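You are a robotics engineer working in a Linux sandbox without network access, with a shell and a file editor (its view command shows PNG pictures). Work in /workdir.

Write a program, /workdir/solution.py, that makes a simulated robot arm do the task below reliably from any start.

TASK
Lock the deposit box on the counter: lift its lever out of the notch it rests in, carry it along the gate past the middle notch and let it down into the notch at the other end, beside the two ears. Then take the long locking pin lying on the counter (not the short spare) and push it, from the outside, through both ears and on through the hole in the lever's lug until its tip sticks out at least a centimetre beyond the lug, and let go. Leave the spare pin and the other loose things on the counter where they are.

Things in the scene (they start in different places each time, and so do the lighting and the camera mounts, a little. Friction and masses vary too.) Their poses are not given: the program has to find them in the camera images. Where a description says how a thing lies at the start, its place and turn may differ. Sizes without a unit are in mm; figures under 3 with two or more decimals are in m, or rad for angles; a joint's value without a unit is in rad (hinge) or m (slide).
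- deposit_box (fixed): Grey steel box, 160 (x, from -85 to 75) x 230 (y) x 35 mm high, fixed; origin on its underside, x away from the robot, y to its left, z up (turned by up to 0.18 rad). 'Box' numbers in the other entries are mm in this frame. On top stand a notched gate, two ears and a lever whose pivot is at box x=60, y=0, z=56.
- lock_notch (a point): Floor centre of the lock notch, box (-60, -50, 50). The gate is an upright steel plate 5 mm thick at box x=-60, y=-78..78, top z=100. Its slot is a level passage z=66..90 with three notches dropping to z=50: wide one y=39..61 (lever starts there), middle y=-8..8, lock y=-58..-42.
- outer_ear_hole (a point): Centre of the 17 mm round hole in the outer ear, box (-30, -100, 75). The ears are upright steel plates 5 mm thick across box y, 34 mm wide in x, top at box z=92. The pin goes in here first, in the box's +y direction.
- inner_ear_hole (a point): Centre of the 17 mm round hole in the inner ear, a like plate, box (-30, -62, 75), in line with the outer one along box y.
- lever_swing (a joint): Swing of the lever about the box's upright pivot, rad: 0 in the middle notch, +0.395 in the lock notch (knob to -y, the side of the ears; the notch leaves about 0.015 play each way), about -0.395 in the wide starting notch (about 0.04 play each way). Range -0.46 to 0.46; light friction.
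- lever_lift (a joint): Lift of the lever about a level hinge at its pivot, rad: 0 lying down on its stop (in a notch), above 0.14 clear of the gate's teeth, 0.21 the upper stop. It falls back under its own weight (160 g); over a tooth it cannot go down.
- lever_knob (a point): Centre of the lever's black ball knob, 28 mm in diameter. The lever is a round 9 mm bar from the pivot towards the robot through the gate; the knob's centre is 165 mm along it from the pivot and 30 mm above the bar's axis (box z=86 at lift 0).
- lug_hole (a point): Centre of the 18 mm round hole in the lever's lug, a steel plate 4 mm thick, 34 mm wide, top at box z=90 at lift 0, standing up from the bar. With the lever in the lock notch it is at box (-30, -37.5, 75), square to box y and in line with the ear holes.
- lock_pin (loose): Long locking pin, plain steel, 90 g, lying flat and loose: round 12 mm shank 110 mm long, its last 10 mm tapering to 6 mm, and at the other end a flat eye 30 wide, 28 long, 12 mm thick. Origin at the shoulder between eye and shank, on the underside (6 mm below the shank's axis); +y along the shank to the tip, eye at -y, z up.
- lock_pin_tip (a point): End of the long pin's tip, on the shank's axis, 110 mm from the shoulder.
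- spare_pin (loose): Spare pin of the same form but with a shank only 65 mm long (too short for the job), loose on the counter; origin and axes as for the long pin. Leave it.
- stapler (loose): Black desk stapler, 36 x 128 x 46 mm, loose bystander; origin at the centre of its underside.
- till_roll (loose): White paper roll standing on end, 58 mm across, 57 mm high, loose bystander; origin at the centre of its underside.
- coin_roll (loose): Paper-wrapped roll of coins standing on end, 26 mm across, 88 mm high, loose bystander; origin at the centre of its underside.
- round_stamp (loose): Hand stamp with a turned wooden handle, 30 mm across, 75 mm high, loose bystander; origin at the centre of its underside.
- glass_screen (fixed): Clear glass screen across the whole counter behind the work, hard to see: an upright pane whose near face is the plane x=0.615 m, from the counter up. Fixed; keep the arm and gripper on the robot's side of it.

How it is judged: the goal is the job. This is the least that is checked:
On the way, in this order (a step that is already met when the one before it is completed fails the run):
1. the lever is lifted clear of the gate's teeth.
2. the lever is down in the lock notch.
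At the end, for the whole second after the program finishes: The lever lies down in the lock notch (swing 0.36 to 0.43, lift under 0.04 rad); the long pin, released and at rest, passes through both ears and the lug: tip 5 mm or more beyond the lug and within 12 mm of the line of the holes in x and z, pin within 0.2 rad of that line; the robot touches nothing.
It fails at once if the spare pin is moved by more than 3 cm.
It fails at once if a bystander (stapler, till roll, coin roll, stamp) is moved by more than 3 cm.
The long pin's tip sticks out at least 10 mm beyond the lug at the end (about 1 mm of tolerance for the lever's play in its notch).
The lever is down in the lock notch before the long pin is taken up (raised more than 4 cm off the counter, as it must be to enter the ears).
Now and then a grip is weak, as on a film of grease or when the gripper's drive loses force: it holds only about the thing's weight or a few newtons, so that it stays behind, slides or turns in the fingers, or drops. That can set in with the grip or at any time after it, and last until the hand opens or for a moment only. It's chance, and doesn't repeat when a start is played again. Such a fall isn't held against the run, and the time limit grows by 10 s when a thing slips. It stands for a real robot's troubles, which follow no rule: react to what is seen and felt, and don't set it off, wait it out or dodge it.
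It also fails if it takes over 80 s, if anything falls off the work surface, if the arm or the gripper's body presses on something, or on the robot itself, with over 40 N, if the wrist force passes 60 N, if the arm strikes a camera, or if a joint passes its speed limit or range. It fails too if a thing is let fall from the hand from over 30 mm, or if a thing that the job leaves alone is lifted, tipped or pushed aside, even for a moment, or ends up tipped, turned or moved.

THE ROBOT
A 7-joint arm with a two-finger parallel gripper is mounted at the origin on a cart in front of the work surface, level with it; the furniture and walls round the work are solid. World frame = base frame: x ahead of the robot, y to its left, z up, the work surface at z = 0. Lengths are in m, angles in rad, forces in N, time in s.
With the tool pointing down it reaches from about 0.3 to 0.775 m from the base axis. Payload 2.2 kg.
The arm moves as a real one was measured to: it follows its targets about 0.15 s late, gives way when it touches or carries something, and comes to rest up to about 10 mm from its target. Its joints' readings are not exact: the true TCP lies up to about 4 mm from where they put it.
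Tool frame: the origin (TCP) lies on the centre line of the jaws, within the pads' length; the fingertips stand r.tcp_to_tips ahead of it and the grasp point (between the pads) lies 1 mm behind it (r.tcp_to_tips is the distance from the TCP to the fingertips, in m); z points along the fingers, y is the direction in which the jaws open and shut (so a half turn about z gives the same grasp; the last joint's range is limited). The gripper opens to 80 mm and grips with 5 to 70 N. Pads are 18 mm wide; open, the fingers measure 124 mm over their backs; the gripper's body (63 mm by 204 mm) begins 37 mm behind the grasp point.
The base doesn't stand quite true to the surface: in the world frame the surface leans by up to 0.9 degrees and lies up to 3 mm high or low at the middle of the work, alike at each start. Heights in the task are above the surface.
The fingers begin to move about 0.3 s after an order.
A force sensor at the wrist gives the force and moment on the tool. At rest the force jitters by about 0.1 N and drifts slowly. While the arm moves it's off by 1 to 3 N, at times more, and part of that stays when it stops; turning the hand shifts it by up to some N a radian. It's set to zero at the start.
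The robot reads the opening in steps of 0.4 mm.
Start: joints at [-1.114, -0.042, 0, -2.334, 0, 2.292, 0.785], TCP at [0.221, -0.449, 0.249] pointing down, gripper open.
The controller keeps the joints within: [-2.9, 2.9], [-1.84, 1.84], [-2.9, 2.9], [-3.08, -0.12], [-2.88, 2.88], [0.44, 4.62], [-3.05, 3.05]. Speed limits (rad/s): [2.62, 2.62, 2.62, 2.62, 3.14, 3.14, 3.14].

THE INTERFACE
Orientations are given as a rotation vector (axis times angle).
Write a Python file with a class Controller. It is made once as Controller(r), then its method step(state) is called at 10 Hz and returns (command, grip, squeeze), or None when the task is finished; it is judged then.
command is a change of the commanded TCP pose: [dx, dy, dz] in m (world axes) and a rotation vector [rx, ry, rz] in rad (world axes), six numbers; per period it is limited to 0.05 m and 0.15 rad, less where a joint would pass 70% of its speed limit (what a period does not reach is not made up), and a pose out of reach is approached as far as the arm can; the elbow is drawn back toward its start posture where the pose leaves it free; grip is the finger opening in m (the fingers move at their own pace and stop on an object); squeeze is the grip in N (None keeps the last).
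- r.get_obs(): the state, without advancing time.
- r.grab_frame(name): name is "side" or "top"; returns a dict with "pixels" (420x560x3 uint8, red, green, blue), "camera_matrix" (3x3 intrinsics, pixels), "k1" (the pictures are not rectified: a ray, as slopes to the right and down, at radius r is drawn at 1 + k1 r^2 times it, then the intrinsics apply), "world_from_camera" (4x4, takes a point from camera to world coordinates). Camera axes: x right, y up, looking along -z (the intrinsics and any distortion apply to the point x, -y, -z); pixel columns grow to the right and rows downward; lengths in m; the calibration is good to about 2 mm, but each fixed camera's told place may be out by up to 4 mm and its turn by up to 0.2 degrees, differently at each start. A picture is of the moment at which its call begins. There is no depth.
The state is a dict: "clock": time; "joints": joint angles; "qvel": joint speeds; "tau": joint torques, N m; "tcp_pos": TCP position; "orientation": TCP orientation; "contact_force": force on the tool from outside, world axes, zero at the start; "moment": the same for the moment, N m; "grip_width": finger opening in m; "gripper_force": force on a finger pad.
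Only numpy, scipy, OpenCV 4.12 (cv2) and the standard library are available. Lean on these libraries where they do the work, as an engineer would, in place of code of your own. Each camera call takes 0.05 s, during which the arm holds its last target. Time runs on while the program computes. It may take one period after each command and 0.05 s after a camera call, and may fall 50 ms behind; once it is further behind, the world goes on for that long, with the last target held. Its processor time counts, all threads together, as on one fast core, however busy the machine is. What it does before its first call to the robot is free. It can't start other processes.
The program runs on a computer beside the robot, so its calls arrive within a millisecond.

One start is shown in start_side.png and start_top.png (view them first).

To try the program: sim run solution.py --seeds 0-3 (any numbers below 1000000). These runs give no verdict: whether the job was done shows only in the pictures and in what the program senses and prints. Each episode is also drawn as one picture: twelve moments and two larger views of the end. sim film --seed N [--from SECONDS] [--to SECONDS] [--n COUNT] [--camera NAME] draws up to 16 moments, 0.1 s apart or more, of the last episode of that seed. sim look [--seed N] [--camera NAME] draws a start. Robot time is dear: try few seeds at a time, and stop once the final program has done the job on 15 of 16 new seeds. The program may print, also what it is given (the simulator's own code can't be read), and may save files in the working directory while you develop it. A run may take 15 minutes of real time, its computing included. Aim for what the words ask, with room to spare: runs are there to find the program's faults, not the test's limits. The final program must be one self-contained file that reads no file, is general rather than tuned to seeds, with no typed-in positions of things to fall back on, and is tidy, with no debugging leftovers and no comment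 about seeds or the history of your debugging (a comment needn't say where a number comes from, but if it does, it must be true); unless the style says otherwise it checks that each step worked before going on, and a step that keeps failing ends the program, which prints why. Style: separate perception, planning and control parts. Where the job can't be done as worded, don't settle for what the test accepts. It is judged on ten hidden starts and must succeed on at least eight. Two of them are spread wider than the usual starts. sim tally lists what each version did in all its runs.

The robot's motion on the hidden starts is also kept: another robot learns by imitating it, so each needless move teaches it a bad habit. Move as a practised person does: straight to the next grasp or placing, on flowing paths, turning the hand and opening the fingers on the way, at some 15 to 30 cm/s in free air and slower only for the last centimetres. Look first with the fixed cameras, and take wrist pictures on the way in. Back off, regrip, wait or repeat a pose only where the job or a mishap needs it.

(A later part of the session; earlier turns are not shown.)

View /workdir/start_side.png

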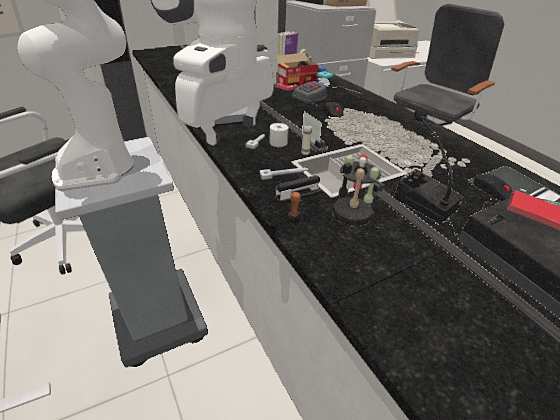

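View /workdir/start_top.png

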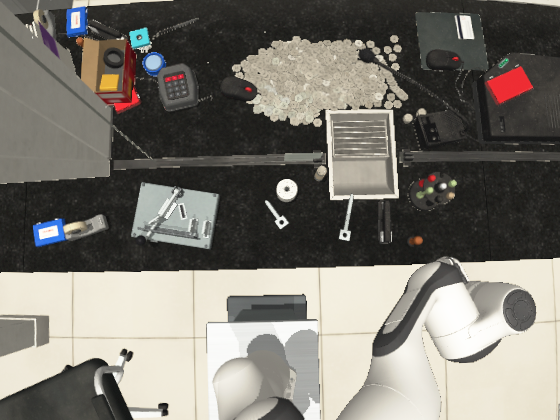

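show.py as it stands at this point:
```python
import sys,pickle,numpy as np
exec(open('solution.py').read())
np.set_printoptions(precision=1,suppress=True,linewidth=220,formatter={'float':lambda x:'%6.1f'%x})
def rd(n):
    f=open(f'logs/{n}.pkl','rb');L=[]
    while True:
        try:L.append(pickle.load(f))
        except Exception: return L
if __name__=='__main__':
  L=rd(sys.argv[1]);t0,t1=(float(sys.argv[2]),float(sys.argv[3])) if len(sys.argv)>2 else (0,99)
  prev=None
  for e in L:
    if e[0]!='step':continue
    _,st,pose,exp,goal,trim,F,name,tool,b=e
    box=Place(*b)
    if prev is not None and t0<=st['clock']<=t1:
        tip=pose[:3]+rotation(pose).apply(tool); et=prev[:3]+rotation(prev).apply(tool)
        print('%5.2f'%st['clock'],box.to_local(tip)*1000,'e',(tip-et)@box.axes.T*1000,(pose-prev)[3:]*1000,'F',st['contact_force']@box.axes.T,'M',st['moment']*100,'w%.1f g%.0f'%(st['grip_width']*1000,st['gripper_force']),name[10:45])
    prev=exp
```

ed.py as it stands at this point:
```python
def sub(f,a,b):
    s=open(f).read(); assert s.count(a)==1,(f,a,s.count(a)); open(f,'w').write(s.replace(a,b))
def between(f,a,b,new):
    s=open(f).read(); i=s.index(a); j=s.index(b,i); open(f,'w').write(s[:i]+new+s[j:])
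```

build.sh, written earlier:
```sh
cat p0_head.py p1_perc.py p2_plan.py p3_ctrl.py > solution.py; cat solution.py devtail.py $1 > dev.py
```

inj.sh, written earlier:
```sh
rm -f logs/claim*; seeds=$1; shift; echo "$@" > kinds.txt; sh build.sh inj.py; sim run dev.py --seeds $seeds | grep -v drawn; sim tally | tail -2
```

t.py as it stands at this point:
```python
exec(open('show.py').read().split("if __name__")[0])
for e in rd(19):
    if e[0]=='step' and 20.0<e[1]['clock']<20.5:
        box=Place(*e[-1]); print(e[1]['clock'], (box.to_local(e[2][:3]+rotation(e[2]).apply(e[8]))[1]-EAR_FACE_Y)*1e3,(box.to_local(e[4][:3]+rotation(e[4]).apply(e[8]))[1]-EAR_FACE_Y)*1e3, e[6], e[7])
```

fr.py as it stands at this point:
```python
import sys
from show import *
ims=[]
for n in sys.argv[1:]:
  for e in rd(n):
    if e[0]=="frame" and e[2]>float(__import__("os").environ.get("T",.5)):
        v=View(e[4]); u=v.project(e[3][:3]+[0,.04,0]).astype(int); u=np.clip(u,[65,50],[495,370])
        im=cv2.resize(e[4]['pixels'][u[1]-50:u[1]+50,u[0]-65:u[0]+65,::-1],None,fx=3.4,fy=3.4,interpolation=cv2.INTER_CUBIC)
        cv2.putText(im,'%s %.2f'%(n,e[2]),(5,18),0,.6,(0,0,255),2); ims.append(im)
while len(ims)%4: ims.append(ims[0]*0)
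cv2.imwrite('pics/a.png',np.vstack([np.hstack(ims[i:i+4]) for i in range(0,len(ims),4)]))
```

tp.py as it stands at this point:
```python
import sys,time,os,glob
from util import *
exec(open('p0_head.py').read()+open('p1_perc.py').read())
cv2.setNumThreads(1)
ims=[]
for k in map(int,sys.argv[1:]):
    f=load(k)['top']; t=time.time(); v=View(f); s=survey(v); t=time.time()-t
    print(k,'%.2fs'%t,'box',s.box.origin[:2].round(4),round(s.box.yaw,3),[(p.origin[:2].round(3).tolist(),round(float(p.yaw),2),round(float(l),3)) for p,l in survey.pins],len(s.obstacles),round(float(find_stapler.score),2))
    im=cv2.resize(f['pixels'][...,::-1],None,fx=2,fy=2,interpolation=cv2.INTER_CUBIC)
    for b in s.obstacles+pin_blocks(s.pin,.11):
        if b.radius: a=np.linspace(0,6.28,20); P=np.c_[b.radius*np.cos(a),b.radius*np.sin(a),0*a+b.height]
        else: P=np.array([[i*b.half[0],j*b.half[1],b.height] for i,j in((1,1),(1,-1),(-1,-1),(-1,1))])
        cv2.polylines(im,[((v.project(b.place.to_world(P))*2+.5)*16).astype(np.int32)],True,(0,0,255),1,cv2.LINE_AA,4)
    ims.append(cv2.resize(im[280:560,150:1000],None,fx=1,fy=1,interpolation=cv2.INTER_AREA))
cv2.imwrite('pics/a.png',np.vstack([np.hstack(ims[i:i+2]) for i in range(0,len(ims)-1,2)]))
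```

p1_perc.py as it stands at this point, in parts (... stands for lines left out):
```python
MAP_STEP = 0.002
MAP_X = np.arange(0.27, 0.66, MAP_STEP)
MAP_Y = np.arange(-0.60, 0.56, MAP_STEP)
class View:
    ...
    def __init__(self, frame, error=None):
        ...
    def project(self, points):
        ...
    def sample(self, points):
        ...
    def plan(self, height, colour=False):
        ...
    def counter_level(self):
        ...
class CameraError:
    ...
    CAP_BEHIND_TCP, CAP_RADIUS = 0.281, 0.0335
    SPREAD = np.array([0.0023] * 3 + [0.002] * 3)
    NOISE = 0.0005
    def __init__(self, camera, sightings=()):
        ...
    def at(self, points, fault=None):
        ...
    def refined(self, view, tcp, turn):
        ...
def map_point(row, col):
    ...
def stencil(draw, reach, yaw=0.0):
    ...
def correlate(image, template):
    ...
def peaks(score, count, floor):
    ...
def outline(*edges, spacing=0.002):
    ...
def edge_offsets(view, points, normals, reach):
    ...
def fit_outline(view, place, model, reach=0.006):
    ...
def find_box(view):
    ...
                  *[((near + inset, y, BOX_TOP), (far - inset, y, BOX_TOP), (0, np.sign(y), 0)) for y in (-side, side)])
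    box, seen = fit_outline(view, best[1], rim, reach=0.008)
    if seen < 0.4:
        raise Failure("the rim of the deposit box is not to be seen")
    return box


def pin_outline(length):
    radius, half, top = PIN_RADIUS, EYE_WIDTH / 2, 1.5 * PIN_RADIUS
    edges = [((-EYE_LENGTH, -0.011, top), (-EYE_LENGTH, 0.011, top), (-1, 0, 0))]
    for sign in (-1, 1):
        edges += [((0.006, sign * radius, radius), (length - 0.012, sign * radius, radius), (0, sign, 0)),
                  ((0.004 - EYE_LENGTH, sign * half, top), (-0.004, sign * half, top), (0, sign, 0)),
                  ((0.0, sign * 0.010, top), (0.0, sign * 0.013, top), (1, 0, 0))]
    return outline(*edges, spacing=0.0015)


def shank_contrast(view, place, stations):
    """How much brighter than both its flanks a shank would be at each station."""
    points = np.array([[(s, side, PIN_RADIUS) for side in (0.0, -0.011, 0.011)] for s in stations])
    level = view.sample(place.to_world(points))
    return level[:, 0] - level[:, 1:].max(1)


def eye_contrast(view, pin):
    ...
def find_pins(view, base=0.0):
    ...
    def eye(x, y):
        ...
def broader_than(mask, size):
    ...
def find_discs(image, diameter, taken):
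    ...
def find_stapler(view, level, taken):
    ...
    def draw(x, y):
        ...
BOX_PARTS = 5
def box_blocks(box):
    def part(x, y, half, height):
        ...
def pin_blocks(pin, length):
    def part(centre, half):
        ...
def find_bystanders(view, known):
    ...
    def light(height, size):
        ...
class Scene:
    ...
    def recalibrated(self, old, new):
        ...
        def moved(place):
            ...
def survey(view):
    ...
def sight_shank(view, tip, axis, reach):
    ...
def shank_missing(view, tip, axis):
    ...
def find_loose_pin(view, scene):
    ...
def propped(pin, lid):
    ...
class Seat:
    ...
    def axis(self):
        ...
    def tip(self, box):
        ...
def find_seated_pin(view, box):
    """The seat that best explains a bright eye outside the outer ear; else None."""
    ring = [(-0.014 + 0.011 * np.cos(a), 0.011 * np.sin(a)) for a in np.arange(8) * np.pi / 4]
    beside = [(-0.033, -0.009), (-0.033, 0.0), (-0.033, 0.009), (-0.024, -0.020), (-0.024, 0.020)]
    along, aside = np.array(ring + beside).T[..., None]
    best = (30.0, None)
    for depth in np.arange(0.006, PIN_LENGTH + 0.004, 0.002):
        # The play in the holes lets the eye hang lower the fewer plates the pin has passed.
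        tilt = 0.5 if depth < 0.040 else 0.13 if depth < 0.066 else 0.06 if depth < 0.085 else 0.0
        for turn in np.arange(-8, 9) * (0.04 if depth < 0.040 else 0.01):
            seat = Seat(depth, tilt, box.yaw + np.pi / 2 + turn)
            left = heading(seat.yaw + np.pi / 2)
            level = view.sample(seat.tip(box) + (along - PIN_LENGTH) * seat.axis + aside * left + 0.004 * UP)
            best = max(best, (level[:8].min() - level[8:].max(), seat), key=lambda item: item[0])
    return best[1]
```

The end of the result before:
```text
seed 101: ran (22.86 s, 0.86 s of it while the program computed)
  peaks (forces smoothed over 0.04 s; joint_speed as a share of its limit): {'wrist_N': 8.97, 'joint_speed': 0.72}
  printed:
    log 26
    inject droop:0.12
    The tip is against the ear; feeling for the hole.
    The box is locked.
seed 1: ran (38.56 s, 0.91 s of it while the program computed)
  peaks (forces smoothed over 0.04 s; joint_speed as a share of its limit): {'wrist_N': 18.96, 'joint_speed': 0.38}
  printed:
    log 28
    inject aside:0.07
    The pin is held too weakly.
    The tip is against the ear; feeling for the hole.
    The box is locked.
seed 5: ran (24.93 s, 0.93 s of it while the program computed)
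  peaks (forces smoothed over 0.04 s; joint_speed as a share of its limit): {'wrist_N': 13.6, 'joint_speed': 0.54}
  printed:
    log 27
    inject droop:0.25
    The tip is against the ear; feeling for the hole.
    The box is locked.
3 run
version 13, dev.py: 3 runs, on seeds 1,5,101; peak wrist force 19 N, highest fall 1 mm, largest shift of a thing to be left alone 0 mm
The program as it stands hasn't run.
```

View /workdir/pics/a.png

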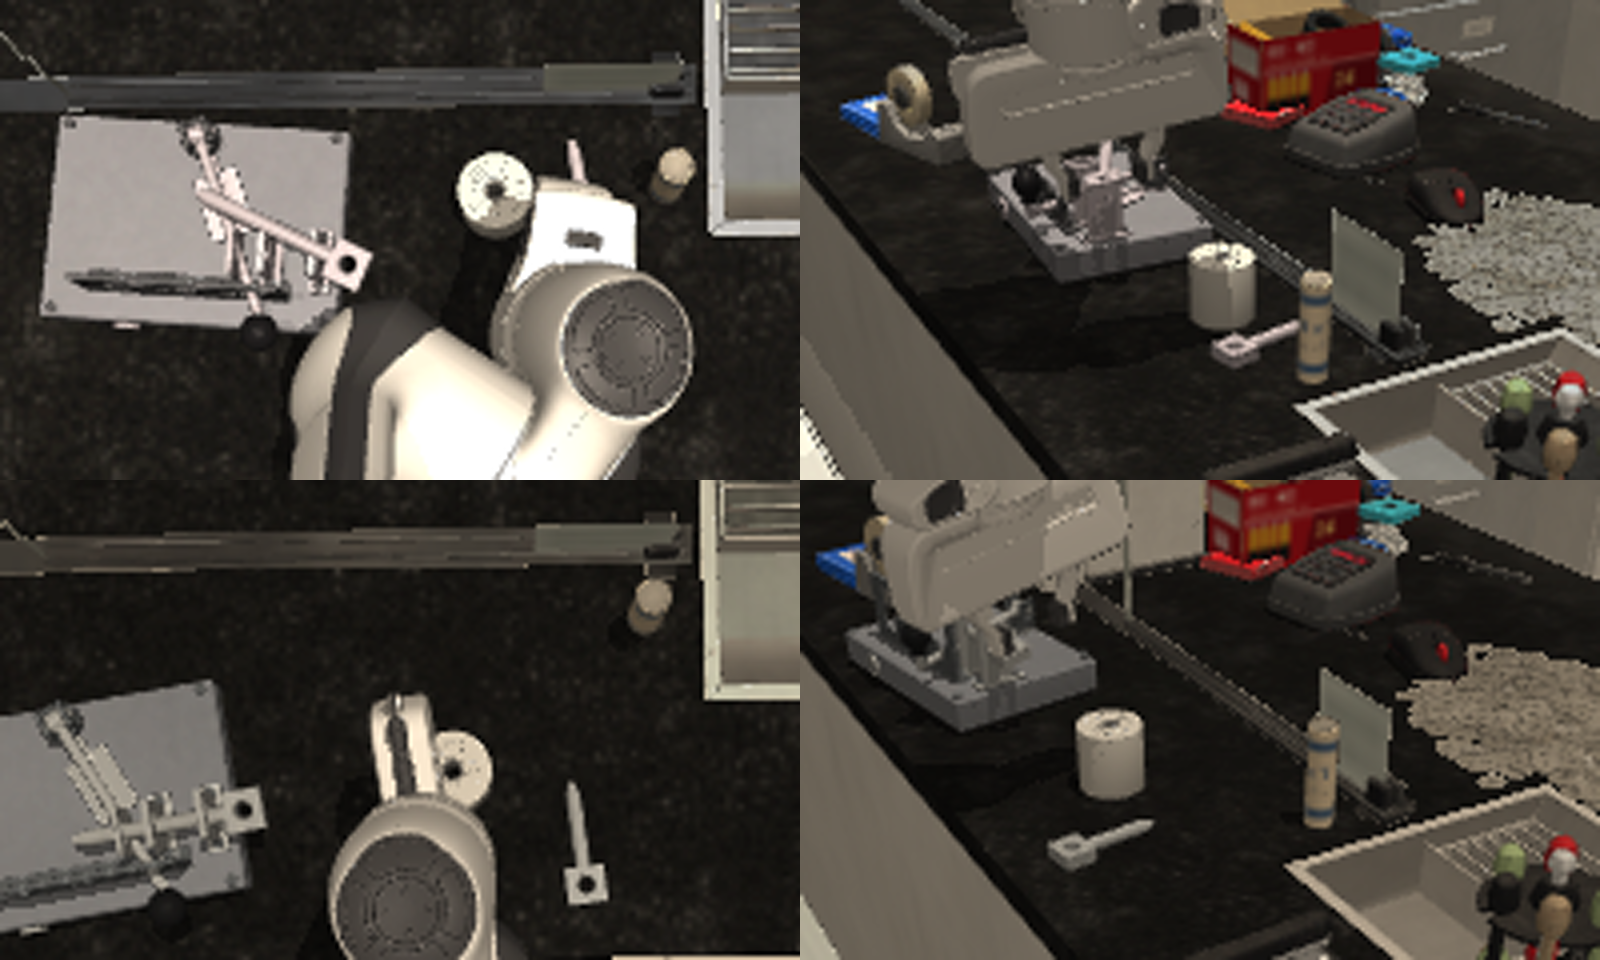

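```bash
cd /workdir; for n in 28 27 26; do echo == $n; python3 show.py $n | grep -A170 -m1 "feel" | cut -c1-54,78-105,128-133,150- | awk 'NR%2' | grep -v release; done
cat > t.py <<'E'
exec(open('show.py').read().split("if __name__")[0])
ims=[]
for n in range(6,29):
    L=rd(n); err=None;k=0
    for e in L:
        if e[0]=='frame' and e[1]=='top':
            v=View(e[4],err)
            if k<2: err=(err or CameraError(v.pose[:3,3])).refined(v,e[3][:3],rotation(e[3])); k+=1
        elif e[0]=='step': b=e[-1]
    box=Place(*b)
    d,x=np.meshgrid(np.arange(-.05,.125,.0005),np.arange(-.025,.025,.0005))
    im=v.sample(box.to_world(np.stack([HOLE_X+x,EAR_FACE_Y+d,HOLE_Z+0*x],-1))).astype(np.uint8)
    cv2.putText(im,str(n),(2,15),0,.5,255,1); ims.append(im)
while len(ims)%4: ims.append(ims[0]*0)
cv2.imwrite('pics/a.png',np.vstack([np.hstack(ims[i:i+4]) for i in range(0,len(ims),4)]))
E
python3 t.py
```

View /workdir/pics/a.png

```text
== 28
32.41 [ -30.6  -98.7   74.0] e [  -0.6  -10.7   -1.0] F [  -2.7  -12.8   -0.4] M [w29.5 t/thread/feel_for_hole/
32.61 [ -30.7  -99.4   74.1] e [  -0.0   -0.2   -1.0] F [  -0.7   -1.2   -1.0] M [w29.5 t/thread/feel_for_hole/
32.81 [ -32.5  -99.0   75.4] e [  -1.5    0.9   -3.2] F [  -0.6   -0.2   -0.7] M [w29.5 t/thread/feel_for_hole/
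33.01 [ -32.9  -96.6   79.7] e [  -1.5    2.7   -2.7] F [  -2.1    0.5   -1.1] M [w29.5 t/thread/feel_for_hole/
33.21 [ -30.4  -98.0   79.0] e [  -1.9    0.4   -2.4] F [  -0.5   -1.2   -4.9] M [w29.5 t/thread/push_home/push
33.41 [ -31.4  -98.2   79.4] e [  -1.0   -0.9    0.8] F [  -0.3   -1.3   -5.1] M [w29.5 t/thread/push_home/push
33.61 [ -32.7  -97.1   78.0] e [  -2.4   -1.9    0.9] F [  -1.4   -1.8   -4.2] M [w29.5 t/thread/push_home/push
33.81 [ -31.7  -94.7   77.6] e [  -1.5   -2.2    2.0] F [  -0.6   -2.0   -5.0] M [w29.5 t/thread/push_home/push
34.01 [ -32.3  -88.0   74.6] e [  -2.2   -0.2    0.3] F [  -0.9   -1.7   -4.1] M [w29.5 t/thread/push_home/push
34.21 [ -33.3  -75.2   74.7] e [  -3.3    2.6    0.6] F [  -1.1   -0.9   -3.4] M [w29.5 t/thread/push_home/push
34.41 [ -32.5  -66.7   74.5] e [  -2.5   -0.3    0.4] F [  -1.3   -0.4   -3.1] M [w29.5 t/thread/push_home/push
34.61 [ -31.4  -55.2   74.5] e [  -1.4   -0.2    0.4] F [  -0.9   -0.7   -1.5] M [w29.5 t/thread/push_home/push
34.81 [ -31.8  -44.0   73.7] e [  -1.8   -0.4   -0.4] F [  -0.9   -0.4   -2.3] M [w29.5 t/thread/push_home/push
35.01 [ -31.8  -32.6   73.8] e [  -1.8   -0.4   -0.3] F [  -1.6   -1.3   -1.5] M [w29.5 t/thread/push_home/push
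35.21 [ -32.0  -21.5   73.9] e [  -2.0   -0.7   -0.1] F [  -1.4   -0.9   -2.2] M [w29.5 t/thread/push_home/push
35.41 [ -30.9  -10.1   74.3] e [  -0.9   -0.3    0.2] F [  -1.4    0.5   -1.6] M [w29.5 t/thread/push_home/push
35.61 [ -30.6   -1.9   74.2] e [  -0.6   -0.6    0.1] F [  -2.5   -0.5   -0.9] M [w29.5 /hold/follow
35.81 [ -30.3   -1.2   74.1] e [  -0.3   -2.7   -0.0] F [  -3.2   -0.1   -0.7] M [w29.5 /hold/follow
36.01 [ -26.8 -118.6   80.1] e [   3.8    0.2    1.8] F [  -1.5   -0.3   -0.2] M [w43.8 w
36.21 [ -24.9 -117.0   85.7] e [   6.2    3.3   -0.5] F [  -0.4   -0.1   -2.0] M [w46.1 w
36.41 [ -30.0 -131.1  106.7] e [   5.1    0.7    0.2] F [   0.4   -0.8    0.4] M [w46.1 w
36.61 [ -44.7 -171.7  126.4] e [   1.7   -8.2   -1.4] F [  -2.8    0.4    0.4] M [w46.1 w
36.81 [ -62.6 -213.5  136.2] e [  -1.1   -8.0   -4.5] F [  -2.7   -1.7   -1.3] M [w46.1 w
37.01 [ -72.2 -232.3  139.9] e [   0.4    4.2   -5.7] F [  -1.1   -0.2    1.2] M [w46.1 w
37.21 [ -78.7 -252.4  143.0] e [   0.1    1.3   -4.4] F [  -0.5   -1.1   -0.1] M [w46.1 
== 27
15.98 [ -27.7  -95.3   74.1] e [   2.3  -12.4   -0.9] F [  -1.0  -13.6    2.0] M [w29.5 t/thread/feel_for_hole/
16.18 [ -27.4  -95.8   73.4] e [   0.4   -0.1   -1.8] F [   0.1   -3.1   -0.8] M [w29.5 t/thread/feel_for_hole/
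16.38 [ -29.1  -96.3   72.5] e [  -0.8    0.1   -6.1] F [   0.1   -1.6   -0.7] M [w29.5 t/thread/feel_for_hole/
16.58 [ -28.8  -96.0   76.9] e [   0.0   -0.2   -5.5] F [   0.4   -2.1   -2.6] M [w29.5 t/thread/feel_for_hole/
16.78 [ -28.1  -96.0   86.2] e [   1.1   -1.1    0.0] F [  -0.6   -2.7   -0.5] M [w29.5 t/thread/feel_for_hole/
16.98 [ -30.6  -95.8   91.3] e [  -0.9   -1.7    1.4] F [   1.1   -3.5   -0.6] M [w29.5 t/thread/feel_for_hole/
17.18 [ -31.8  -95.5   93.1] e [  -1.5   -2.2   -0.6] F [   0.9   -4.5   -1.4] M [w29.5 t/thread/feel_for_hole/
17.38 [ -32.2  -95.1   95.5] e [  -1.5   -2.6   -1.9] F [  -0.0   -5.2   -1.1] M [w29.5 t/thread/feel_for_hole/
17.58 [ -30.8  -92.4  102.0] e [   0.4   -0.3    0.8] F [  -0.0   -2.5   -0.2] M [w29.5 t/thread/feel_for_hole/
17.78 [ -31.4  -85.3  106.8] e [   0.2    5.9    2.1] F [   0.4   -0.9   -2.7] M [w29.5 t/thread/feel_for_hole/
17.98 [ -32.2  -87.9  106.5] e [  -0.0    1.5   -1.6] F [   0.1   -1.4   -2.0] M [w29.5 t/thread/feel_for_hole/
18.18 [ -31.7  -89.4  109.9] e [   0.9   -2.0   -1.6] F [   0.5   -2.4   -2.4] M [w29.5 t/thread/feel_for_hole/
18.38 [ -32.9  -88.2  112.6] e [   0.1   -2.8   -2.1] F [   1.0   -4.3   -4.4] M [w29.5 t/thread/feel_for_hole/
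18.58 [ -31.6  -93.4   82.3] e [  -0.8    0.6    1.2] F [   1.2   -5.9   -4.4] M [w29.5 t/thread/push_home/push
18.78 [ -34.5  -94.0   78.3] e [  -3.8   -0.6   -2.1] F [   2.8   -4.0   -1.9] M [w29.5 t/thread/push_home/push
18.98 [ -33.7  -92.4   77.8] e [  -3.2    0.2   -1.6] F [   1.8   -3.6   -2.3] M [w29.5 t/thread/push_home/push
19.18 [ -33.6  -92.1   77.8] e [  -3.1   -0.3   -0.8] F [   0.8   -3.0   -2.4] M [w29.5 t/thread/push_home/push
19.38 [ -33.0  -90.2   77.2] e [  -2.6    1.0   -0.7] F [   1.1   -2.6   -2.0] M [w29.5 t/thread/push_home/push
19.58 [ -32.7  -89.4   76.4] e [  -2.4    1.4   -0.8] F [   0.1   -1.6   -1.8] M [w29.5 t/thread/push_home/push
19.78 [ -32.4  -89.9   76.2] e [  -2.2    0.7   -0.3] F [   0.8   -1.1   -1.4] M [w29.5 t/thread/push_home/push
19.98 [ -31.7  -90.9   75.8] e [  -1.6   -0.5   -0.0] F [   0.2   -2.0   -0.6] M [w29.5 t/thread/push_home/push
20.18 [ -32.0  -91.2   74.4] e [  -1.9   -0.8   -0.7] F [   0.1   -2.2   -1.1] M [w29.5 t/thread/push_home/push
20.38 [ -32.4  -88.1   73.9] e [  -2.4   -0.6   -0.8] F [   0.8   -2.7   -1.3] M [w29.5 t/thread/push_home/push
20.58 [ -33.0  -74.8   75.8] e [  -3.0    2.9    1.2] F [   0.9   -1.5   -0.7] M [w29.5 t/thread/push_home/push
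20.78 [ -31.8  -67.1   76.8] e [  -1.8   -0.7    2.2] F [  -0.1   -2.6   -1.7] M [w29.5 t/thread/push_home/push
20.98 [ -28.2  -56.6   77.7] e [   1.8   -1.6    3.1] F [   1.1   -2.5   -1.1] M [w29.5 t/thread/push_home/push
21.18 [ -27.5  -43.6   76.9] e [   2.5    0.0    2.3] F [   0.5   -2.2    0.4] M [w29.5 t/thread/push_home/push
21.38 [ -28.1  -31.6   76.1] e [   1.9    0.6    1.4] F [   1.4   -1.5    0.3] M [w29.5 t/thread/push_home/push
21.58 [ -30.0  -21.1   74.3] e [  -0.0   -0.3   -0.3] F [  -0.4   -1.4   -0.2] M [w29.5 t/thread/push_home/push
21.78 [ -30.9  -10.2   73.4] e [  -0.9   -0.4   -1.2] F [   1.0   -1.5    0.0] M [w29.5 t/thread/push_home/push
21.98 [ -30.9   -2.4   72.9] e [  -0.8   -1.2   -1.7] F [   0.9   -2.0   -1.2] M [w29.5 /hold/follow
22.18 [ -30.4   -1.9   72.8] e [  -0.4   -3.4   -1.9] F [   0.4   -2.0   -0.8] M [w29.5 /hold/follow
22.38 [ -29.3 -120.2   78.8] e [   1.2    0.7   -1.0] F [  -0.4   -1.1   -0.3] M [w43.8 w
22.58 [ -24.1 -119.1   90.3] e [   6.9    3.2    2.6] F [   0.4   -2.3   -0.5] M [w46.1 w
22.78 [ -29.7 -132.8  113.6] e [   5.4    0.9    5.6] F [   0.5   -0.6    0.8] M [w46.1 w
22.98 [ -43.7 -173.6  131.0] e [   2.7   -8.2    1.7] F [  -0.1   -0.5   -0.8] M [w46.1 w
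23.18 [ -60.5 -216.6  139.8] e [   0.9   -9.1   -2.4] F [  -1.0   -2.3   -0.4] M [w46.1 w
23.38 [ -70.9 -234.7  143.0] e [   1.6    3.7   -4.2] F [   0.1   -1.9    0.1] M [w46.1 w
23.58 [ -77.8 -255.0  145.5] e [   1.0    0.7   -3.4] F [  -1.9   -3.4   -0.5] M [w46.1 
== 26
15.31 [ -30.8  -98.5   75.4] e [  -0.8   -1.8    0.4] F [  -1.0  -12.1    0.2] M [w29.5 t/thread/feel_for_hole/
15.51 [ -30.6  -99.0   75.5] e [   0.3   -0.3   -1.0] F [   0.7   -2.7   -0.8] M [w29.5 t/thread/feel_for_hole/
15.71 [ -32.6  -98.8   77.2] e [  -1.2   -0.3   -2.8] F [   0.6   -4.0   -1.3] M [w29.5 t/thread/feel_for_hole/
15.91 [ -32.4  -98.6   81.8] e [  -0.5   -1.0   -1.9] F [  -0.2   -2.7   -0.8] M [w29.5 t/thread/feel_for_hole/
16.11 [ -32.5  -98.2   88.0] e [  -0.1   -1.4    0.6] F [   0.4   -2.4   -0.8] M [w29.5 t/thread/feel_for_hole/
16.31 [ -34.3  -97.2   91.9] e [  -1.3   -1.2    0.8] F [   0.7   -1.9   -0.6] M [w29.5 t/thread/feel_for_hole/
16.51 [ -35.2  -95.0   94.4] e [  -1.7    0.0   -0.5] F [   0.0   -3.1   -1.7] M [w29.5 t/thread/feel_for_hole/
16.71 [ -35.5  -93.2   95.6] e [  -1.5    0.3   -2.8] F [   0.3   -4.0   -3.7] M [w29.5 t/thread/feel_for_hole/
16.91 [ -36.0  -92.9   97.6] e [  -1.5   -1.4   -4.0] F [  -0.2   -4.2   -5.5] M [w29.5 t/thread/feel_for_hole/
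17.11 [ -30.7  -94.7   81.6] e [  -0.0    0.4    2.1] F [  -0.1   -5.2   -4.8] M [w29.5 t/thread/push_home/push
17.31 [ -33.0  -92.4   78.5] e [  -2.4    2.1   -0.3] F [   1.5   -4.5   -3.2] M [w29.5 t/thread/push_home/push
17.51 [ -32.3  -92.4   78.1] e [  -1.8    1.0    0.2] F [   0.5   -2.9   -3.7] M [w29.5 t/thread/push_home/push
17.71 [ -32.1  -92.2   77.9] e [  -1.7    0.2    0.9] F [   0.5   -3.4   -2.9] M [w29.5 t/thread/push_home/push
17.91 [ -30.8  -90.9   77.2] e [  -0.6    0.7    1.0] F [   0.3   -3.2   -3.1] M [w29.5 t/thread/push_home/push
18.11 [ -30.3  -87.9   75.7] e [  -0.2    3.1    0.3] F [   0.6   -2.4   -1.9] M [w29.5 t/thread/push_home/push
18.31 [ -29.2  -86.7   76.2] e [   0.8    0.9    1.4] F [  -0.2   -2.9   -2.4] M [w29.5 t/thread/push_home/push
18.51 [ -28.5  -81.2   77.7] e [   1.5   -3.4    2.9] F [   0.5   -3.6   -3.5] M [w29.5 t/thread/push_home/push
18.71 [ -29.1  -69.2   76.4] e [   0.9   -2.8    1.6] F [   0.2   -2.8   -1.3] M [w29.5 t/thread/push_home/push
18.91 [ -27.9  -54.6   74.7] e [   2.1    0.4   -0.1] F [   0.3   -2.5   -1.5] M [w29.5 t/thread/push_home/push
19.11 [ -27.9  -43.9   73.9] e [   2.1   -0.3   -0.9] F [  -0.1   -2.9   -0.7] M [w29.5 t/thread/push_home/push
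19.31 [ -28.6  -33.4   74.2] e [   1.4   -1.1   -0.6] F [   0.1   -3.2   -1.2] M [w29.5 t/thread/push_home/push
19.51 [ -29.1  -21.8   74.4] e [   0.9   -0.9   -0.4] F [   0.0   -3.2   -0.5] M [w29.5 t/thread/push_home/push
19.71 [ -29.4  -10.5   74.4] e [   0.6   -0.8   -0.4] F [  -0.3   -1.6   -0.6] M [w29.5 t/thread/push_home/push
19.91 [ -29.7   -2.4   74.3] e [   0.3   -1.2   -0.5] F [   0.7   -2.3   -0.8] M [w29.5 /hold/follow
20.11 [ -30.6    0.3   74.4] e [  -0.6   -1.2   -0.4] F [   0.3   -2.4   -1.0] M [w29.5 /hold/follow
20.31 [ -30.5 -119.4   80.5] e [   1.2    2.2    0.6] F [   0.1   -2.1    0.1] M [w43.8 w
20.51 [ -31.0 -118.1   86.5] e [   1.2    5.0   -1.3] F [   1.0   -2.0   -2.0] M [w46.1 w
20.71 [ -31.9 -131.3  112.0] e [   4.3    3.3    3.9] F [   1.9   -1.1    0.9] M [w46.1 w
20.91 [ -48.2 -166.7  124.7] e [  -0.7   -0.5   -4.6] F [   0.8   -0.7    0.5] M [w46.1 w
21.11 [ -64.9 -204.3  129.6] e [  -2.4    4.0  -12.6] F [  -1.1   -3.8   -0.0] M [w46.1 w
21.31 [ -75.5 -221.5  133.5] e [  -1.8   17.8  -13.7] F [  -0.1   -2.7   -0.4] M [w46.1 w
21.51 [ -81.9 -239.1  138.4] e [  -2.0   17.4  -10.5] F [  -0.4   -1.7   -0.7] M [w46.1
```

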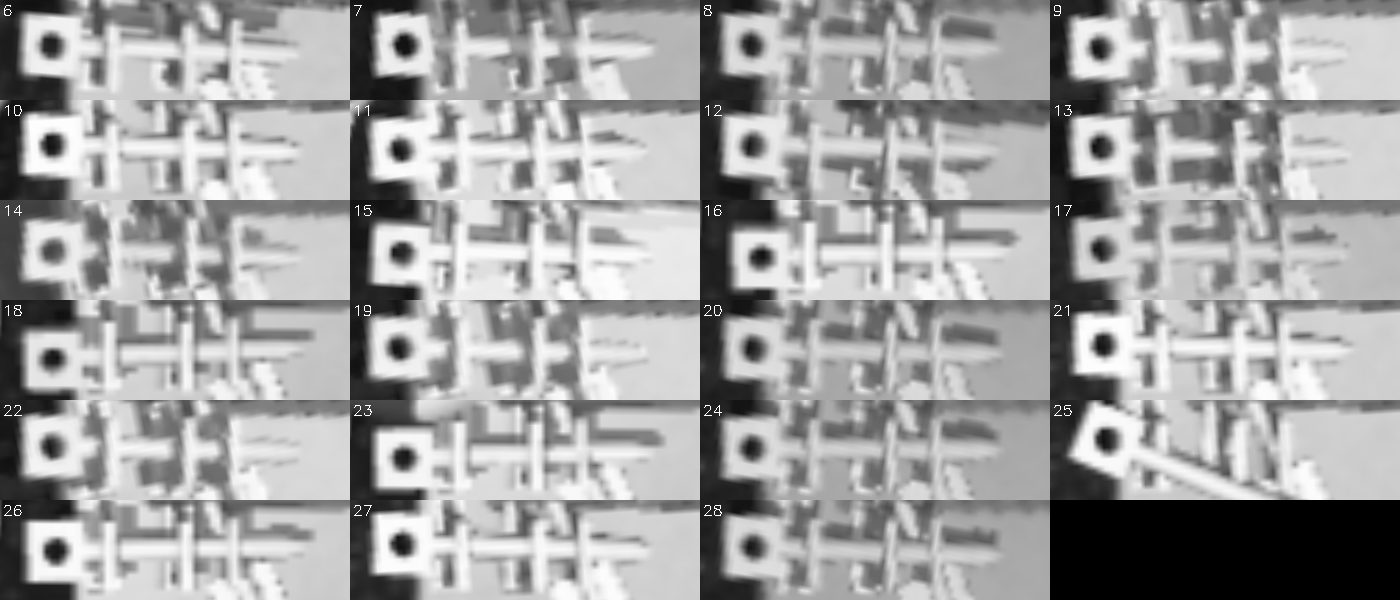

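```bash
cd /workdir; cat > e4.py <<'E'
from ed import *
v='p1_perc.py'
between(v,'def pin_outline(length):','def shank_contrast','''def pin_outline(length):
    """The edges of the eye and of this much of the shank."""
    radius, half, top = PIN_RADIUS, EYE_WIDTH / 2, 1.5 * PIN_RADIUS
    edges = [((-EYE_LENGTH, -0.011, top), (-EYE_LENGTH, 0.011, top), (-1, 0, 0))]
    for sign in (-1, 1):
        edges += [((0.004 - EYE_LENGTH, sign * half, top), (-0.004, sign * half, top), (0, sign, 0))]
        if length:
            edges += [((0.006, sign * radius, radius), (length - 0.012, sign * radius, radius), (0, sign, 0)),
                      ((0.0, sign * 0.010, top), (0.0, sign * 0.013, top), (1, 0, 0))]
    return outline(*edges, spacing=0.0015)


''')
sub(v,'''key=lambda item: item[0])
    return best[1]''','''key=lambda item: item[0])
    seat = best[1]
    if seat and seat.depth >= 0.040:
        # Two plates hold the pin square: an eye that lies askew is not on a pin that passes through them.
        shoulder = seat.tip(box) - PIN_LENGTH * seat.axis - PIN_RADIUS * UP
        eye, _ = fit_outline(view, Place(shoulder, seat.yaw), pin_outline(0.0))
        if abs(wrap(eye.yaw - box.yaw - np.pi / 2)) > 0.2:
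            return None
    return seat''')
E
python3 e4.py; sh build.sh; cat > t.py <<'E'
exec(open('show.py').read().split("if __name__")[0])
for n in range(6,29):
    L=rd(n); err=None;k=0
    for e in L:
        if e[0]=='frame' and e[1]=='top':
            v=View(e[4],err)
            if k<2: err=(err or CameraError(v.pose[:3,3])).refined(v,e[3][:3],rotation(e[3])); k+=1
        elif e[0]=='step': b=e[-1]
    box=Place(*b); seat=find_seated_pin(v,box); s=seat or Seat(.1,0,box.yaw+np.pi/2)
    eye,seen=fit_outline(v,Place(s.tip(box)-PIN_LENGTH*s.axis-PIN_RADIUS*UP,s.yaw),pin_outline(0))
    print(n,seat and round(seat.depth,3),round(wrap(eye.yaw-box.yaw-np.pi/2),3),round(seen,2))
E
python3 t.py
```

```text
6 0.098 -0.054 1.0
7 0.1 -0.02 1.0
8 0.1 0.007 1.0
9 0.098 -0.007 1.0
10 0.1 -0.067 1.0
11 0.098 -0.007 1.0
12 0.1 -0.022 1.0
13 0.098 -0.02 1.0
14 0.1 -0.056 1.0
15 0.1 -0.033 1.0
16 0.104 0.03 1.0
17 0.1 0.025 1.0
18 0.1 0.033 1.0
19 0.098 -0.008 1.0
20 0.1 -0.003 1.0
21 0.1 -0.06 1.0
22 0.1 0.001 1.0
23 0.1 0.03 1.0
24 0.1 0.017 1.0
25 None -0.374 1.0
26 0.102 0.012 1.0
27 0.1 -0.042 1.0
28 0.1 -0.017 1.0
```

```bash
cd /workdir; sh inj.sh 8,10,11,12 lever:-0.33 lever:-0.2 lever:0.2 aside:0.10
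```

```text
seed 8: ran (33.48 s, 0.93 s of it while the program computed)
  peaks (forces smoothed over 0.04 s; joint_speed as a share of its limit): {'wrist_N': 26.91, 'joint_speed': 0.45}
  printed:
    log 30
    inject lever:-0.2
    at 6.7833
    The lever slipped; taking it again.
    The lever stuck; taking it again.
    The lever stuck; taking it again.
    The box is locked.
seed 10: ran (26.59 s, 0.79 s of it while the program computed)
  peaks (forces smoothed over 0.04 s; joint_speed as a share of its limit): {'wrist_N': 18.78, 'joint_speed': 0.42}
  printed:
    log 29
    inject lever:-0.33
    at 6.3417
    The lever slipped; taking it again.
    The lever stuck; taking it again.
    The box is locked.
seed 11: ran (23.48 s, 0.98 s of it while the program computed)
  peaks (forces smoothed over 0.04 s; joint_speed as a share of its limit): {'wrist_N': 8.75, 'joint_speed': 0.37}
  printed:
    log 31
    inject lever:0.2
    at 7.0333
    The lever slipped; taking it again.
    The box is locked.
seed 12: ran (35.87 s, 0.87 s of it while the program computed)
  peaks (forces smoothed over 0.04 s; joint_speed as a share of its limit): {'wrist_N': 14.67, 'joint_speed': 0.37}
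  printed:
    log 32
    inject aside:0.10
    The tip is against the ear; feeling for the hole.
    The tip is against the ear; feeling for the hole.
    The box is locked.
4 run
version 14, dev.py: 4 runs, on seeds 8,10-12; peak wrist force 27 N, highest fall 1 mm, largest shift of a thing to be left alone 0 mm
The program as it stands hasn't run.
```

```bash
cd /workdir; sed -i 's/name\[10:45\]/name[:45]/' show.py; python3 show.py 30 6.3 19 | cut -c1-54,78-105,128-165 | awk 'NR%2'; echo; python3 show.py 29 6 12 | cut -c1-54,78-105,128-165| awk 'NR%2'
```

```text
 6.38 [ -87.7   59.4  106.8] e [  -0.2    0.5   -6.6] F [   4.3    2.0   -1.7] M [w27.2 g20 throw_lever/move/follow
 6.58 [ -91.6   46.0  108.2] e [  -0.3    1.3   -7.1] F [   0.8    2.6   -1.6] M [w27.2 g20 throw_lever/move/follow
 6.78 [ -95.1   21.2  113.2] e [   1.0   -0.1   -2.1] F [  -0.3    2.1    0.2] M [w27.2 g20 throw_lever/move/follow
 6.98 [ -96.1   -4.3  113.8] e [   1.4   -0.2   -1.5] F [   0.8    0.9   -1.4] M [w27.2 g20 throw_lever/move/follow
 7.18 [ -92.7  -29.5  113.7] e [   2.3   -1.5   -1.6] F [   2.3   -0.1    0.4] M [w32.1 g0 open/hold/follow
 7.38 [ -90.2  -39.3  114.5] e [   2.6   -9.8    0.8] F [   2.3   -0.8   -1.2] M [w34.0 g0 open/hold/follow
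 7.58 [ -94.7  -27.7  114.5] e [  -2.0    1.8    0.8] F [   2.7    0.2    0.7] M [w34.0 g0 open/hold/follow
 7.78 [ -95.6  -25.8  114.4] e [  -2.7    3.7    1.0] F [   2.6    1.0    0.4] M [w53.3 g0 follow
 7.98 [-100.2  -31.8  106.0] e [  -5.8   -2.0   -4.2] F [   2.6    0.1    0.7] M [w72.2 g0 follow
 8.18 [-102.2  -30.6   97.8] e [  -5.3   -0.4   -7.4] F [   1.1   -0.2   -0.7] M [w74.1 g0 close/hold/follow
 8.38 [ -96.3  -29.6  100.9] e [   1.2    0.9   -2.9] F [   2.4    0.3   -0.2] M [w74.1 g0 close/hold/follow
 8.58 [ -95.0  -30.2  101.4] e [   2.6    0.3   -2.4] F [   2.3    0.1    0.1] M [w58.2 g0 close/hold/follow
 8.78 [ -95.2  -29.4  102.1] e [   2.4    1.0   -1.7] F [   2.3    0.6    0.0] M [w38.2 g0 close/hold/follow
 8.98 [ -95.6  -29.6  103.6] e [   2.0    0.8   -0.1] F [   4.6    1.2   -1.9] M [w27.2 g20 close/hold/follow
 9.18 [ -95.4  -30.0  103.9] e [   2.0    0.4   -0.3] F [   4.9    1.3   -3.0] M [w27.2 g20 throw_lever/move/follow
 9.38 [ -90.4  -29.2  117.2] e [   5.4    1.0    8.0] F [   1.7    0.3   -0.5] M [w27.2 g20 throw_lever/move/follow
 9.58 [ -89.6  -33.3  117.5] e [  -0.0   -2.6   -1.2] F [   1.5    1.1   -0.4] M [w27.2 g20 throw_lever/lower/move/follo
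 9.78 [ -90.9  -33.0  115.2] e [   0.0   -2.0    1.1] F [   8.2    0.8   -2.0] M [w27.2 g20 throw_lever/lower/move/follo
 9.98 [ -94.9  -33.5  104.0] e [  -1.3   -2.0   -0.4] F [   6.2   -0.2   -2.2] M [w27.2 g20 throw_lever/lower/move/follo
10.18 [ -95.4  -33.4  102.4] e [   0.1   -1.5    8.2] F [   0.5   -2.2   17.5] M [w27.2 g20 open/hold/follow
10.38 [ -95.0  -33.4  103.0] e [   0.4    0.1    0.6] F [   0.7   -0.2    2.2] M [w27.2 g20 open/hold/follow
10.58 [ -95.0  -33.4  103.0] e [   0.4    0.0    0.6] F [   2.4    0.1    0.1] M [w33.3 g0 follow
10.78 [ -95.3  -33.9  102.8] e [   0.6   -0.4   -0.0] F [   2.8    0.0   -0.1] M [w52.9 g0 close/hold/follow
10.98 [ -96.8  -34.3  103.3] e [  -0.1   -0.6   -0.3] F [   2.1    0.3   -0.1] M [w71.8 g0 close/hold/follow
11.18 [ -97.0  -33.5  103.8] e [  -0.1    0.3    0.1] F [   2.1    0.2    0.0] M [w67.7 g0 close/hold/follow
11.38 [ -97.1  -33.4  103.9] e [  -0.2    0.3    0.2] F [   2.6   -0.1    0.1] M [w48.4 g0 close/hold/follow
11.58 [ -97.0  -34.0  103.8] e [  -0.1   -0.2    0.1] F [   2.5    0.1   -0.0] M [w28.4 g0 close/hold/follow
11.78 [ -97.0  -34.0  103.8] e [  -0.1   -0.2    0.1] F [   2.7   -0.0    0.2] M [w27.2 g20 throw_lever/move/follow
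11.98 [ -96.3  -33.9  105.6] e [  -0.1   -0.3   -0.6] F [   1.0   -0.0   -1.4] M [w27.2 g20 throw_lever/move/follow
12.18 [ -91.0  -33.4  119.8] e [   2.6    1.0    6.8] F [   5.5    1.9  -14.5] M [w27.2 g20 throw_lever/lower/move/follo
12.38 [ -92.0  -38.1  115.6] e [  -0.3   -4.5   -2.3] F [   9.4    1.6   -3.1] M [w27.2 g20 throw_lever/lower/move/follo
12.58 [ -96.2  -36.0  105.1] e [  -2.0   -1.9   -4.9] F [   5.7   -0.2   -2.6] M [w27.2 g20 throw_lever/lower/move/follo
12.78 [ -96.9  -35.9  103.2] e [   0.1   -1.2    3.6] F [   0.2   -2.4   17.9] M [w27.2 g20 open/hold/follow
12.98 [ -96.6  -35.8  103.7] e [   0.3    0.1    0.5] F [   1.7   -0.5    2.4] M [w27.2 g20 open/hold/follow
13.18 [ -96.6  -35.7  103.7] e [   0.2    0.2    0.5] F [   2.6    0.2   -0.1] M [w33.3 g0 follow
13.38 [ -96.7  -35.1  103.7] e [  -0.0    0.7    0.3] F [   2.1    0.3   -0.0] M [w52.9 g0 close/hold/follow
13.58 [ -96.5  -34.8  103.9] e [  -0.1    1.0    0.2] F [   2.6    0.3   -0.0] M [w71.8 g0 close/hold/follow
13.78 [ -96.1  -35.7  103.9] e [   0.3    0.1    0.2] F [   2.5    0.4    0.3] M [w58.2 g0 close/hold/follow
13.98 [ -96.1  -35.8  103.9] e [   0.3   -0.0    0.2] F [   2.3   -0.0    0.2] M [w38.2 g0 close/hold/follow
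14.18 [ -96.2  -35.6  103.9] e [   0.2    0.2    0.2] F [   2.3    0.2    0.3] M [w27.2 g20 close/hold/follow
14.38 [ -96.2  -35.6  103.9] e [   0.1    0.2   -0.3] F [   1.9    0.2    0.1] M [w27.2 g20 throw_lever/move/follow
14.58 [ -93.4  -35.0  111.8] e [   1.2    0.6    2.4] F [  -3.0    0.0    0.0] M [w27.2 g20 throw_lever/move/follow
14.78 [ -90.6  -37.9  117.9] e [   1.4    0.6    3.0] F [   5.5    3.6   -4.6] M [w27.2 g20 throw_lever/move/follow
14.98 [ -87.8  -48.6  117.2] e [   1.6   -0.8    1.8] F [   3.9    1.6   -1.9] M [w27.2 g20 throw_lever/move/follow
15.18 [ -86.0  -54.0  117.2] e [   0.5    2.0    1.8] F [   6.7    1.5   -4.3] M [w27.2 g20 throw_lever/lower/move/follo
15.38 [ -85.2  -59.3  114.5] e [   0.3    0.8    1.0] F [   9.6    3.6   -3.3] M [w27.2 g20 throw_lever/lower/move/follo
15.58 [ -90.3  -62.1   95.8] e [  -3.3   -0.8   -9.6] F [   6.8    3.8   -2.5] M [w27.2 g20 throw_lever/lower/move/follo
15.78 [ -91.5  -63.8   88.1] e [  -2.8   -1.8   -6.7] F [   6.0    1.3   -1.8] M [w27.2 g20 throw_lever/lower/move/follo
15.98 [ -91.6  -63.9   87.9] e [  -1.7   -1.4    0.9] F [   5.4    1.7   -1.3] M [w27.2 g20 throw_lever/open/hold/follow
16.18 [ -91.5  -63.9   87.9] e [  -1.4   -1.3    3.2] F [   4.6    1.6   -0.9] M [w27.2 g20 throw_lever/open/hold/follow
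16.38 [ -94.1  -64.7   84.7] e [  -3.9   -2.1   -0.6] F [   2.6    0.3   -0.8] M [w42.7 g0 bring_pin/travel/follow
16.58 [ -89.1  -63.1   94.2] e [   1.8    0.2   -0.0] F [   1.8   -0.8   -0.7] M [w46.1 g0 bring_pin/travel/follow
16.78 [ -93.2  -67.1  119.7] e [   4.3    1.4    5.3] F [   3.8    1.9    2.7] M [w31.8 g0 bring_pin/travel/follow
16.98 [-112.7  -82.2  126.6] e [  -2.4   -1.3   -2.5] F [   2.0    0.6    0.5] M [w29.9 g0 bring_pin/travel/follow
17.18 [-114.8 -104.9  130.0] e [   2.5   -1.8   -4.8] F [   2.9    2.6    1.0] M [w29.9 g0 bring_pin/travel/follow
17.38 [-112.9 -143.8  134.4] e [   3.0   -5.2   -3.4] F [   3.4    1.5    1.0] M [w29.9 g0 bring_pin/travel/follow
17.58 [-108.2 -179.9  137.0] e [   0.9   -0.7   -2.2] F [   1.0    1.2    0.3] M [w29.9 g0 bring_pin/travel/follow
17.78 [-101.8 -219.4  139.5] e [  -2.0    0.6    0.2] F [   3.8    3.4    0.1] M [w29.9 g0 bring_pin/travel/follow
17.98 [ -91.7 -262.6  137.5] e [  -3.0   -2.0    0.8] F [   3.3    1.5   -0.7] M [w29.9 g0 bring_pin/travel/follow
18.18 [ -75.5 -302.7  132.0] e [  -0.7   -2.3    3.6] F [   2.3    0.7    1.3] M [w29.9 g0 bring_pin/travel/follow
18.38 [ -60.1 -337.0  112.2] e [  -2.4   -3.2    1.7] F [   3.3    1.5    0.7] M [w29.9 g0 bring_pin/travel/follow
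18.58 [ -42.1 -351.7   80.3] e [  -2.8    2.4   -1.8] F [   4.4    3.1    1.3] M [w29.9 g0 bring_pin/travel/follow
18.78 [ -29.7 -367.0   46.6] e [  -5.1   -1.6   -4.4] F [   4.3    1.2   -1.1] M [w29.9 g0 bring_pin/travel/follow
18.98 [ -22.5 -370.9   31.0] e [  -4.3   -0.7    1.5] F [   2.5    2.2    0.6] M [w29.9 g0 bring_pin/travel/follow

 6.04 [ -87.1   62.1  104.0] e [   0.6    1.1   -4.8] F [   1.2    2.7    0.0] M [w27.2 g20 throw_lever/move/follow
 6.24 [ -89.5   53.9  106.0] e [  -1.0    1.3   -8.9] F [  -0.7    3.7    0.6] M [w27.2 g20 throw_lever/move/follow
 6.44 [ -93.5   33.6  110.8] e [   0.1    0.7   -4.5] F [  -2.6    0.2   -0.4] M [w27.2 g20 throw_lever/move/follow
 6.64 [ -95.5    8.8  114.0] e [   1.3    0.8   -1.3] F [  -0.1    2.0   -1.8] M [w27.2 g20 throw_lever/move/follow
 6.84 [ -92.3  -18.2  114.6] e [   2.3  -13.6    0.4] F [  -0.0   -2.6    0.8] M [w33.6 g0 open/hold/follow
 7.04 [ -94.5  -11.2  116.8] e [   0.1   -6.6    2.6] F [   1.5    0.4    0.2] M [w28.0 g0 open/hold/follow
 7.24 [ -99.3    1.9  117.7] e [  -4.7    6.5    3.5] F [  -0.3   -0.2   -0.1] M [w43.5 g0 follow
 7.44 [ -98.8   -3.8  109.9] e [  -3.4    0.4   -1.8] F [   0.5   -0.5    0.2] M [w63.5 g0 follow
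 7.64 [-105.4   -4.0   88.7] e [  -6.3   -1.4  -12.7] F [   0.5   -1.1   -0.6] M [w73.7 g0 follow
 7.84 [-105.3   -1.2   83.8] e [  -2.3   -0.3   -6.8] F [   0.4   -0.9    0.1] M [w74.1 g0 close/hold/follow
 8.04 [-103.2   -0.0   84.6] e [   1.6    0.1   -1.0] F [   0.1   -0.9    0.0] M [w74.1 g0 close/hold/follow
 8.24 [-103.2    0.3   84.3] e [   1.8    0.3   -0.7] F [  -0.1   -0.4    0.5] M [w67.7 g0 close/hold/follow
 8.44 [-105.6    0.4   82.9] e [  -0.6    0.4   -2.1] F [   0.1   -0.6    0.4] M [w48.4 g0 close/hold/follow
 8.64 [-104.6    0.4   84.0] e [   0.4    0.4   -1.0] F [  -0.4   -0.7    0.5] M [w28.4 g0 close/hold/follow
 8.84 [-104.4    0.4   84.8] e [   0.6    0.4   -0.2] F [  -0.3   -0.8   -1.3] M [w27.2 g20 throw_lever/move/follow
 9.04 [-103.6    0.6   87.9] e [   0.8    0.6    0.0] F [  -3.1   -0.3   -2.4] M [w27.2 g20 throw_lever/move/follow
 9.24 [ -96.8    1.1  111.6] e [   4.3    1.1   10.7] F [  -2.8   -1.1   -0.1] M [w27.2 g20 throw_lever/move/follow
 9.44 [ -95.2   -3.6  116.1] e [  -1.9   -4.0   -4.4] F [   0.7    0.6   -2.2] M [w27.2 g20 throw_lever/lower/move/follo
 9.64 [ -96.2   -2.5  113.8] e [  -1.3   -2.9   -1.7] F [   1.8    0.5   -1.2] M [w27.2 g20 throw_lever/lower/move/follo
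 9.84 [ -99.6   -2.4  103.9] e [  -1.3   -2.8   -1.4] F [   1.6    0.2   -0.9] M [w27.2 g20 throw_lever/lower/move/follo
10.04 [-102.5   -2.4   93.5] e [  -1.2   -2.8   -1.3] F [   1.3   -0.0   -2.1] M [w27.2 g20 throw_lever/lower/move/follo
10.24 [-104.1   -2.0   86.5] e [  -1.0   -2.4   -0.4] F [   1.4   -1.3   -1.4] M [w27.2 g20 open/hold/follow
10.44 [-104.2   -1.0   86.2] e [  -0.6   -1.5    1.5] F [   1.5   -1.1   -1.1] M [w27.2 g20 open/hold/follow
10.64 [-105.2    0.5   85.7] e [  -1.5    0.1    1.0] F [  -0.0   -0.6   -0.3] M [w42.7 g0 close/hold/follow
10.84 [-103.2    2.1   86.8] e [   1.5    2.0    1.8] F [   0.2   -0.8   -0.3] M [w62.7 g0 close/hold/follow
11.04 [-102.4    0.9   86.7] e [   2.7    0.9    1.7] F [  -0.1   -0.7   -0.3] M [w67.7 g0 close/hold/follow
11.24 [-104.4    0.7   85.8] e [   0.6    0.7    0.8] F [   0.4   -0.6   -0.1] M [w48.4 g0 close/hold/follow
11.44 [-105.3    0.5   85.3] e [  -0.3    0.5    0.3] F [   0.2   -0.5    0.1] M [w28.4 g0 close/hold/follow
11.64 [-105.3    0.5   85.3] e [  -0.3    0.5    0.3] F [  -0.2   -0.4    0.2] M [w27.2 g20 throw_lever/move/follow
11.84 [-105.1    0.0   85.7] e [  -0.7    0.0   -2.2] F [  -1.8   -0.1   -1.5] M [w27.2 g20 throw_lever/move/follow
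```

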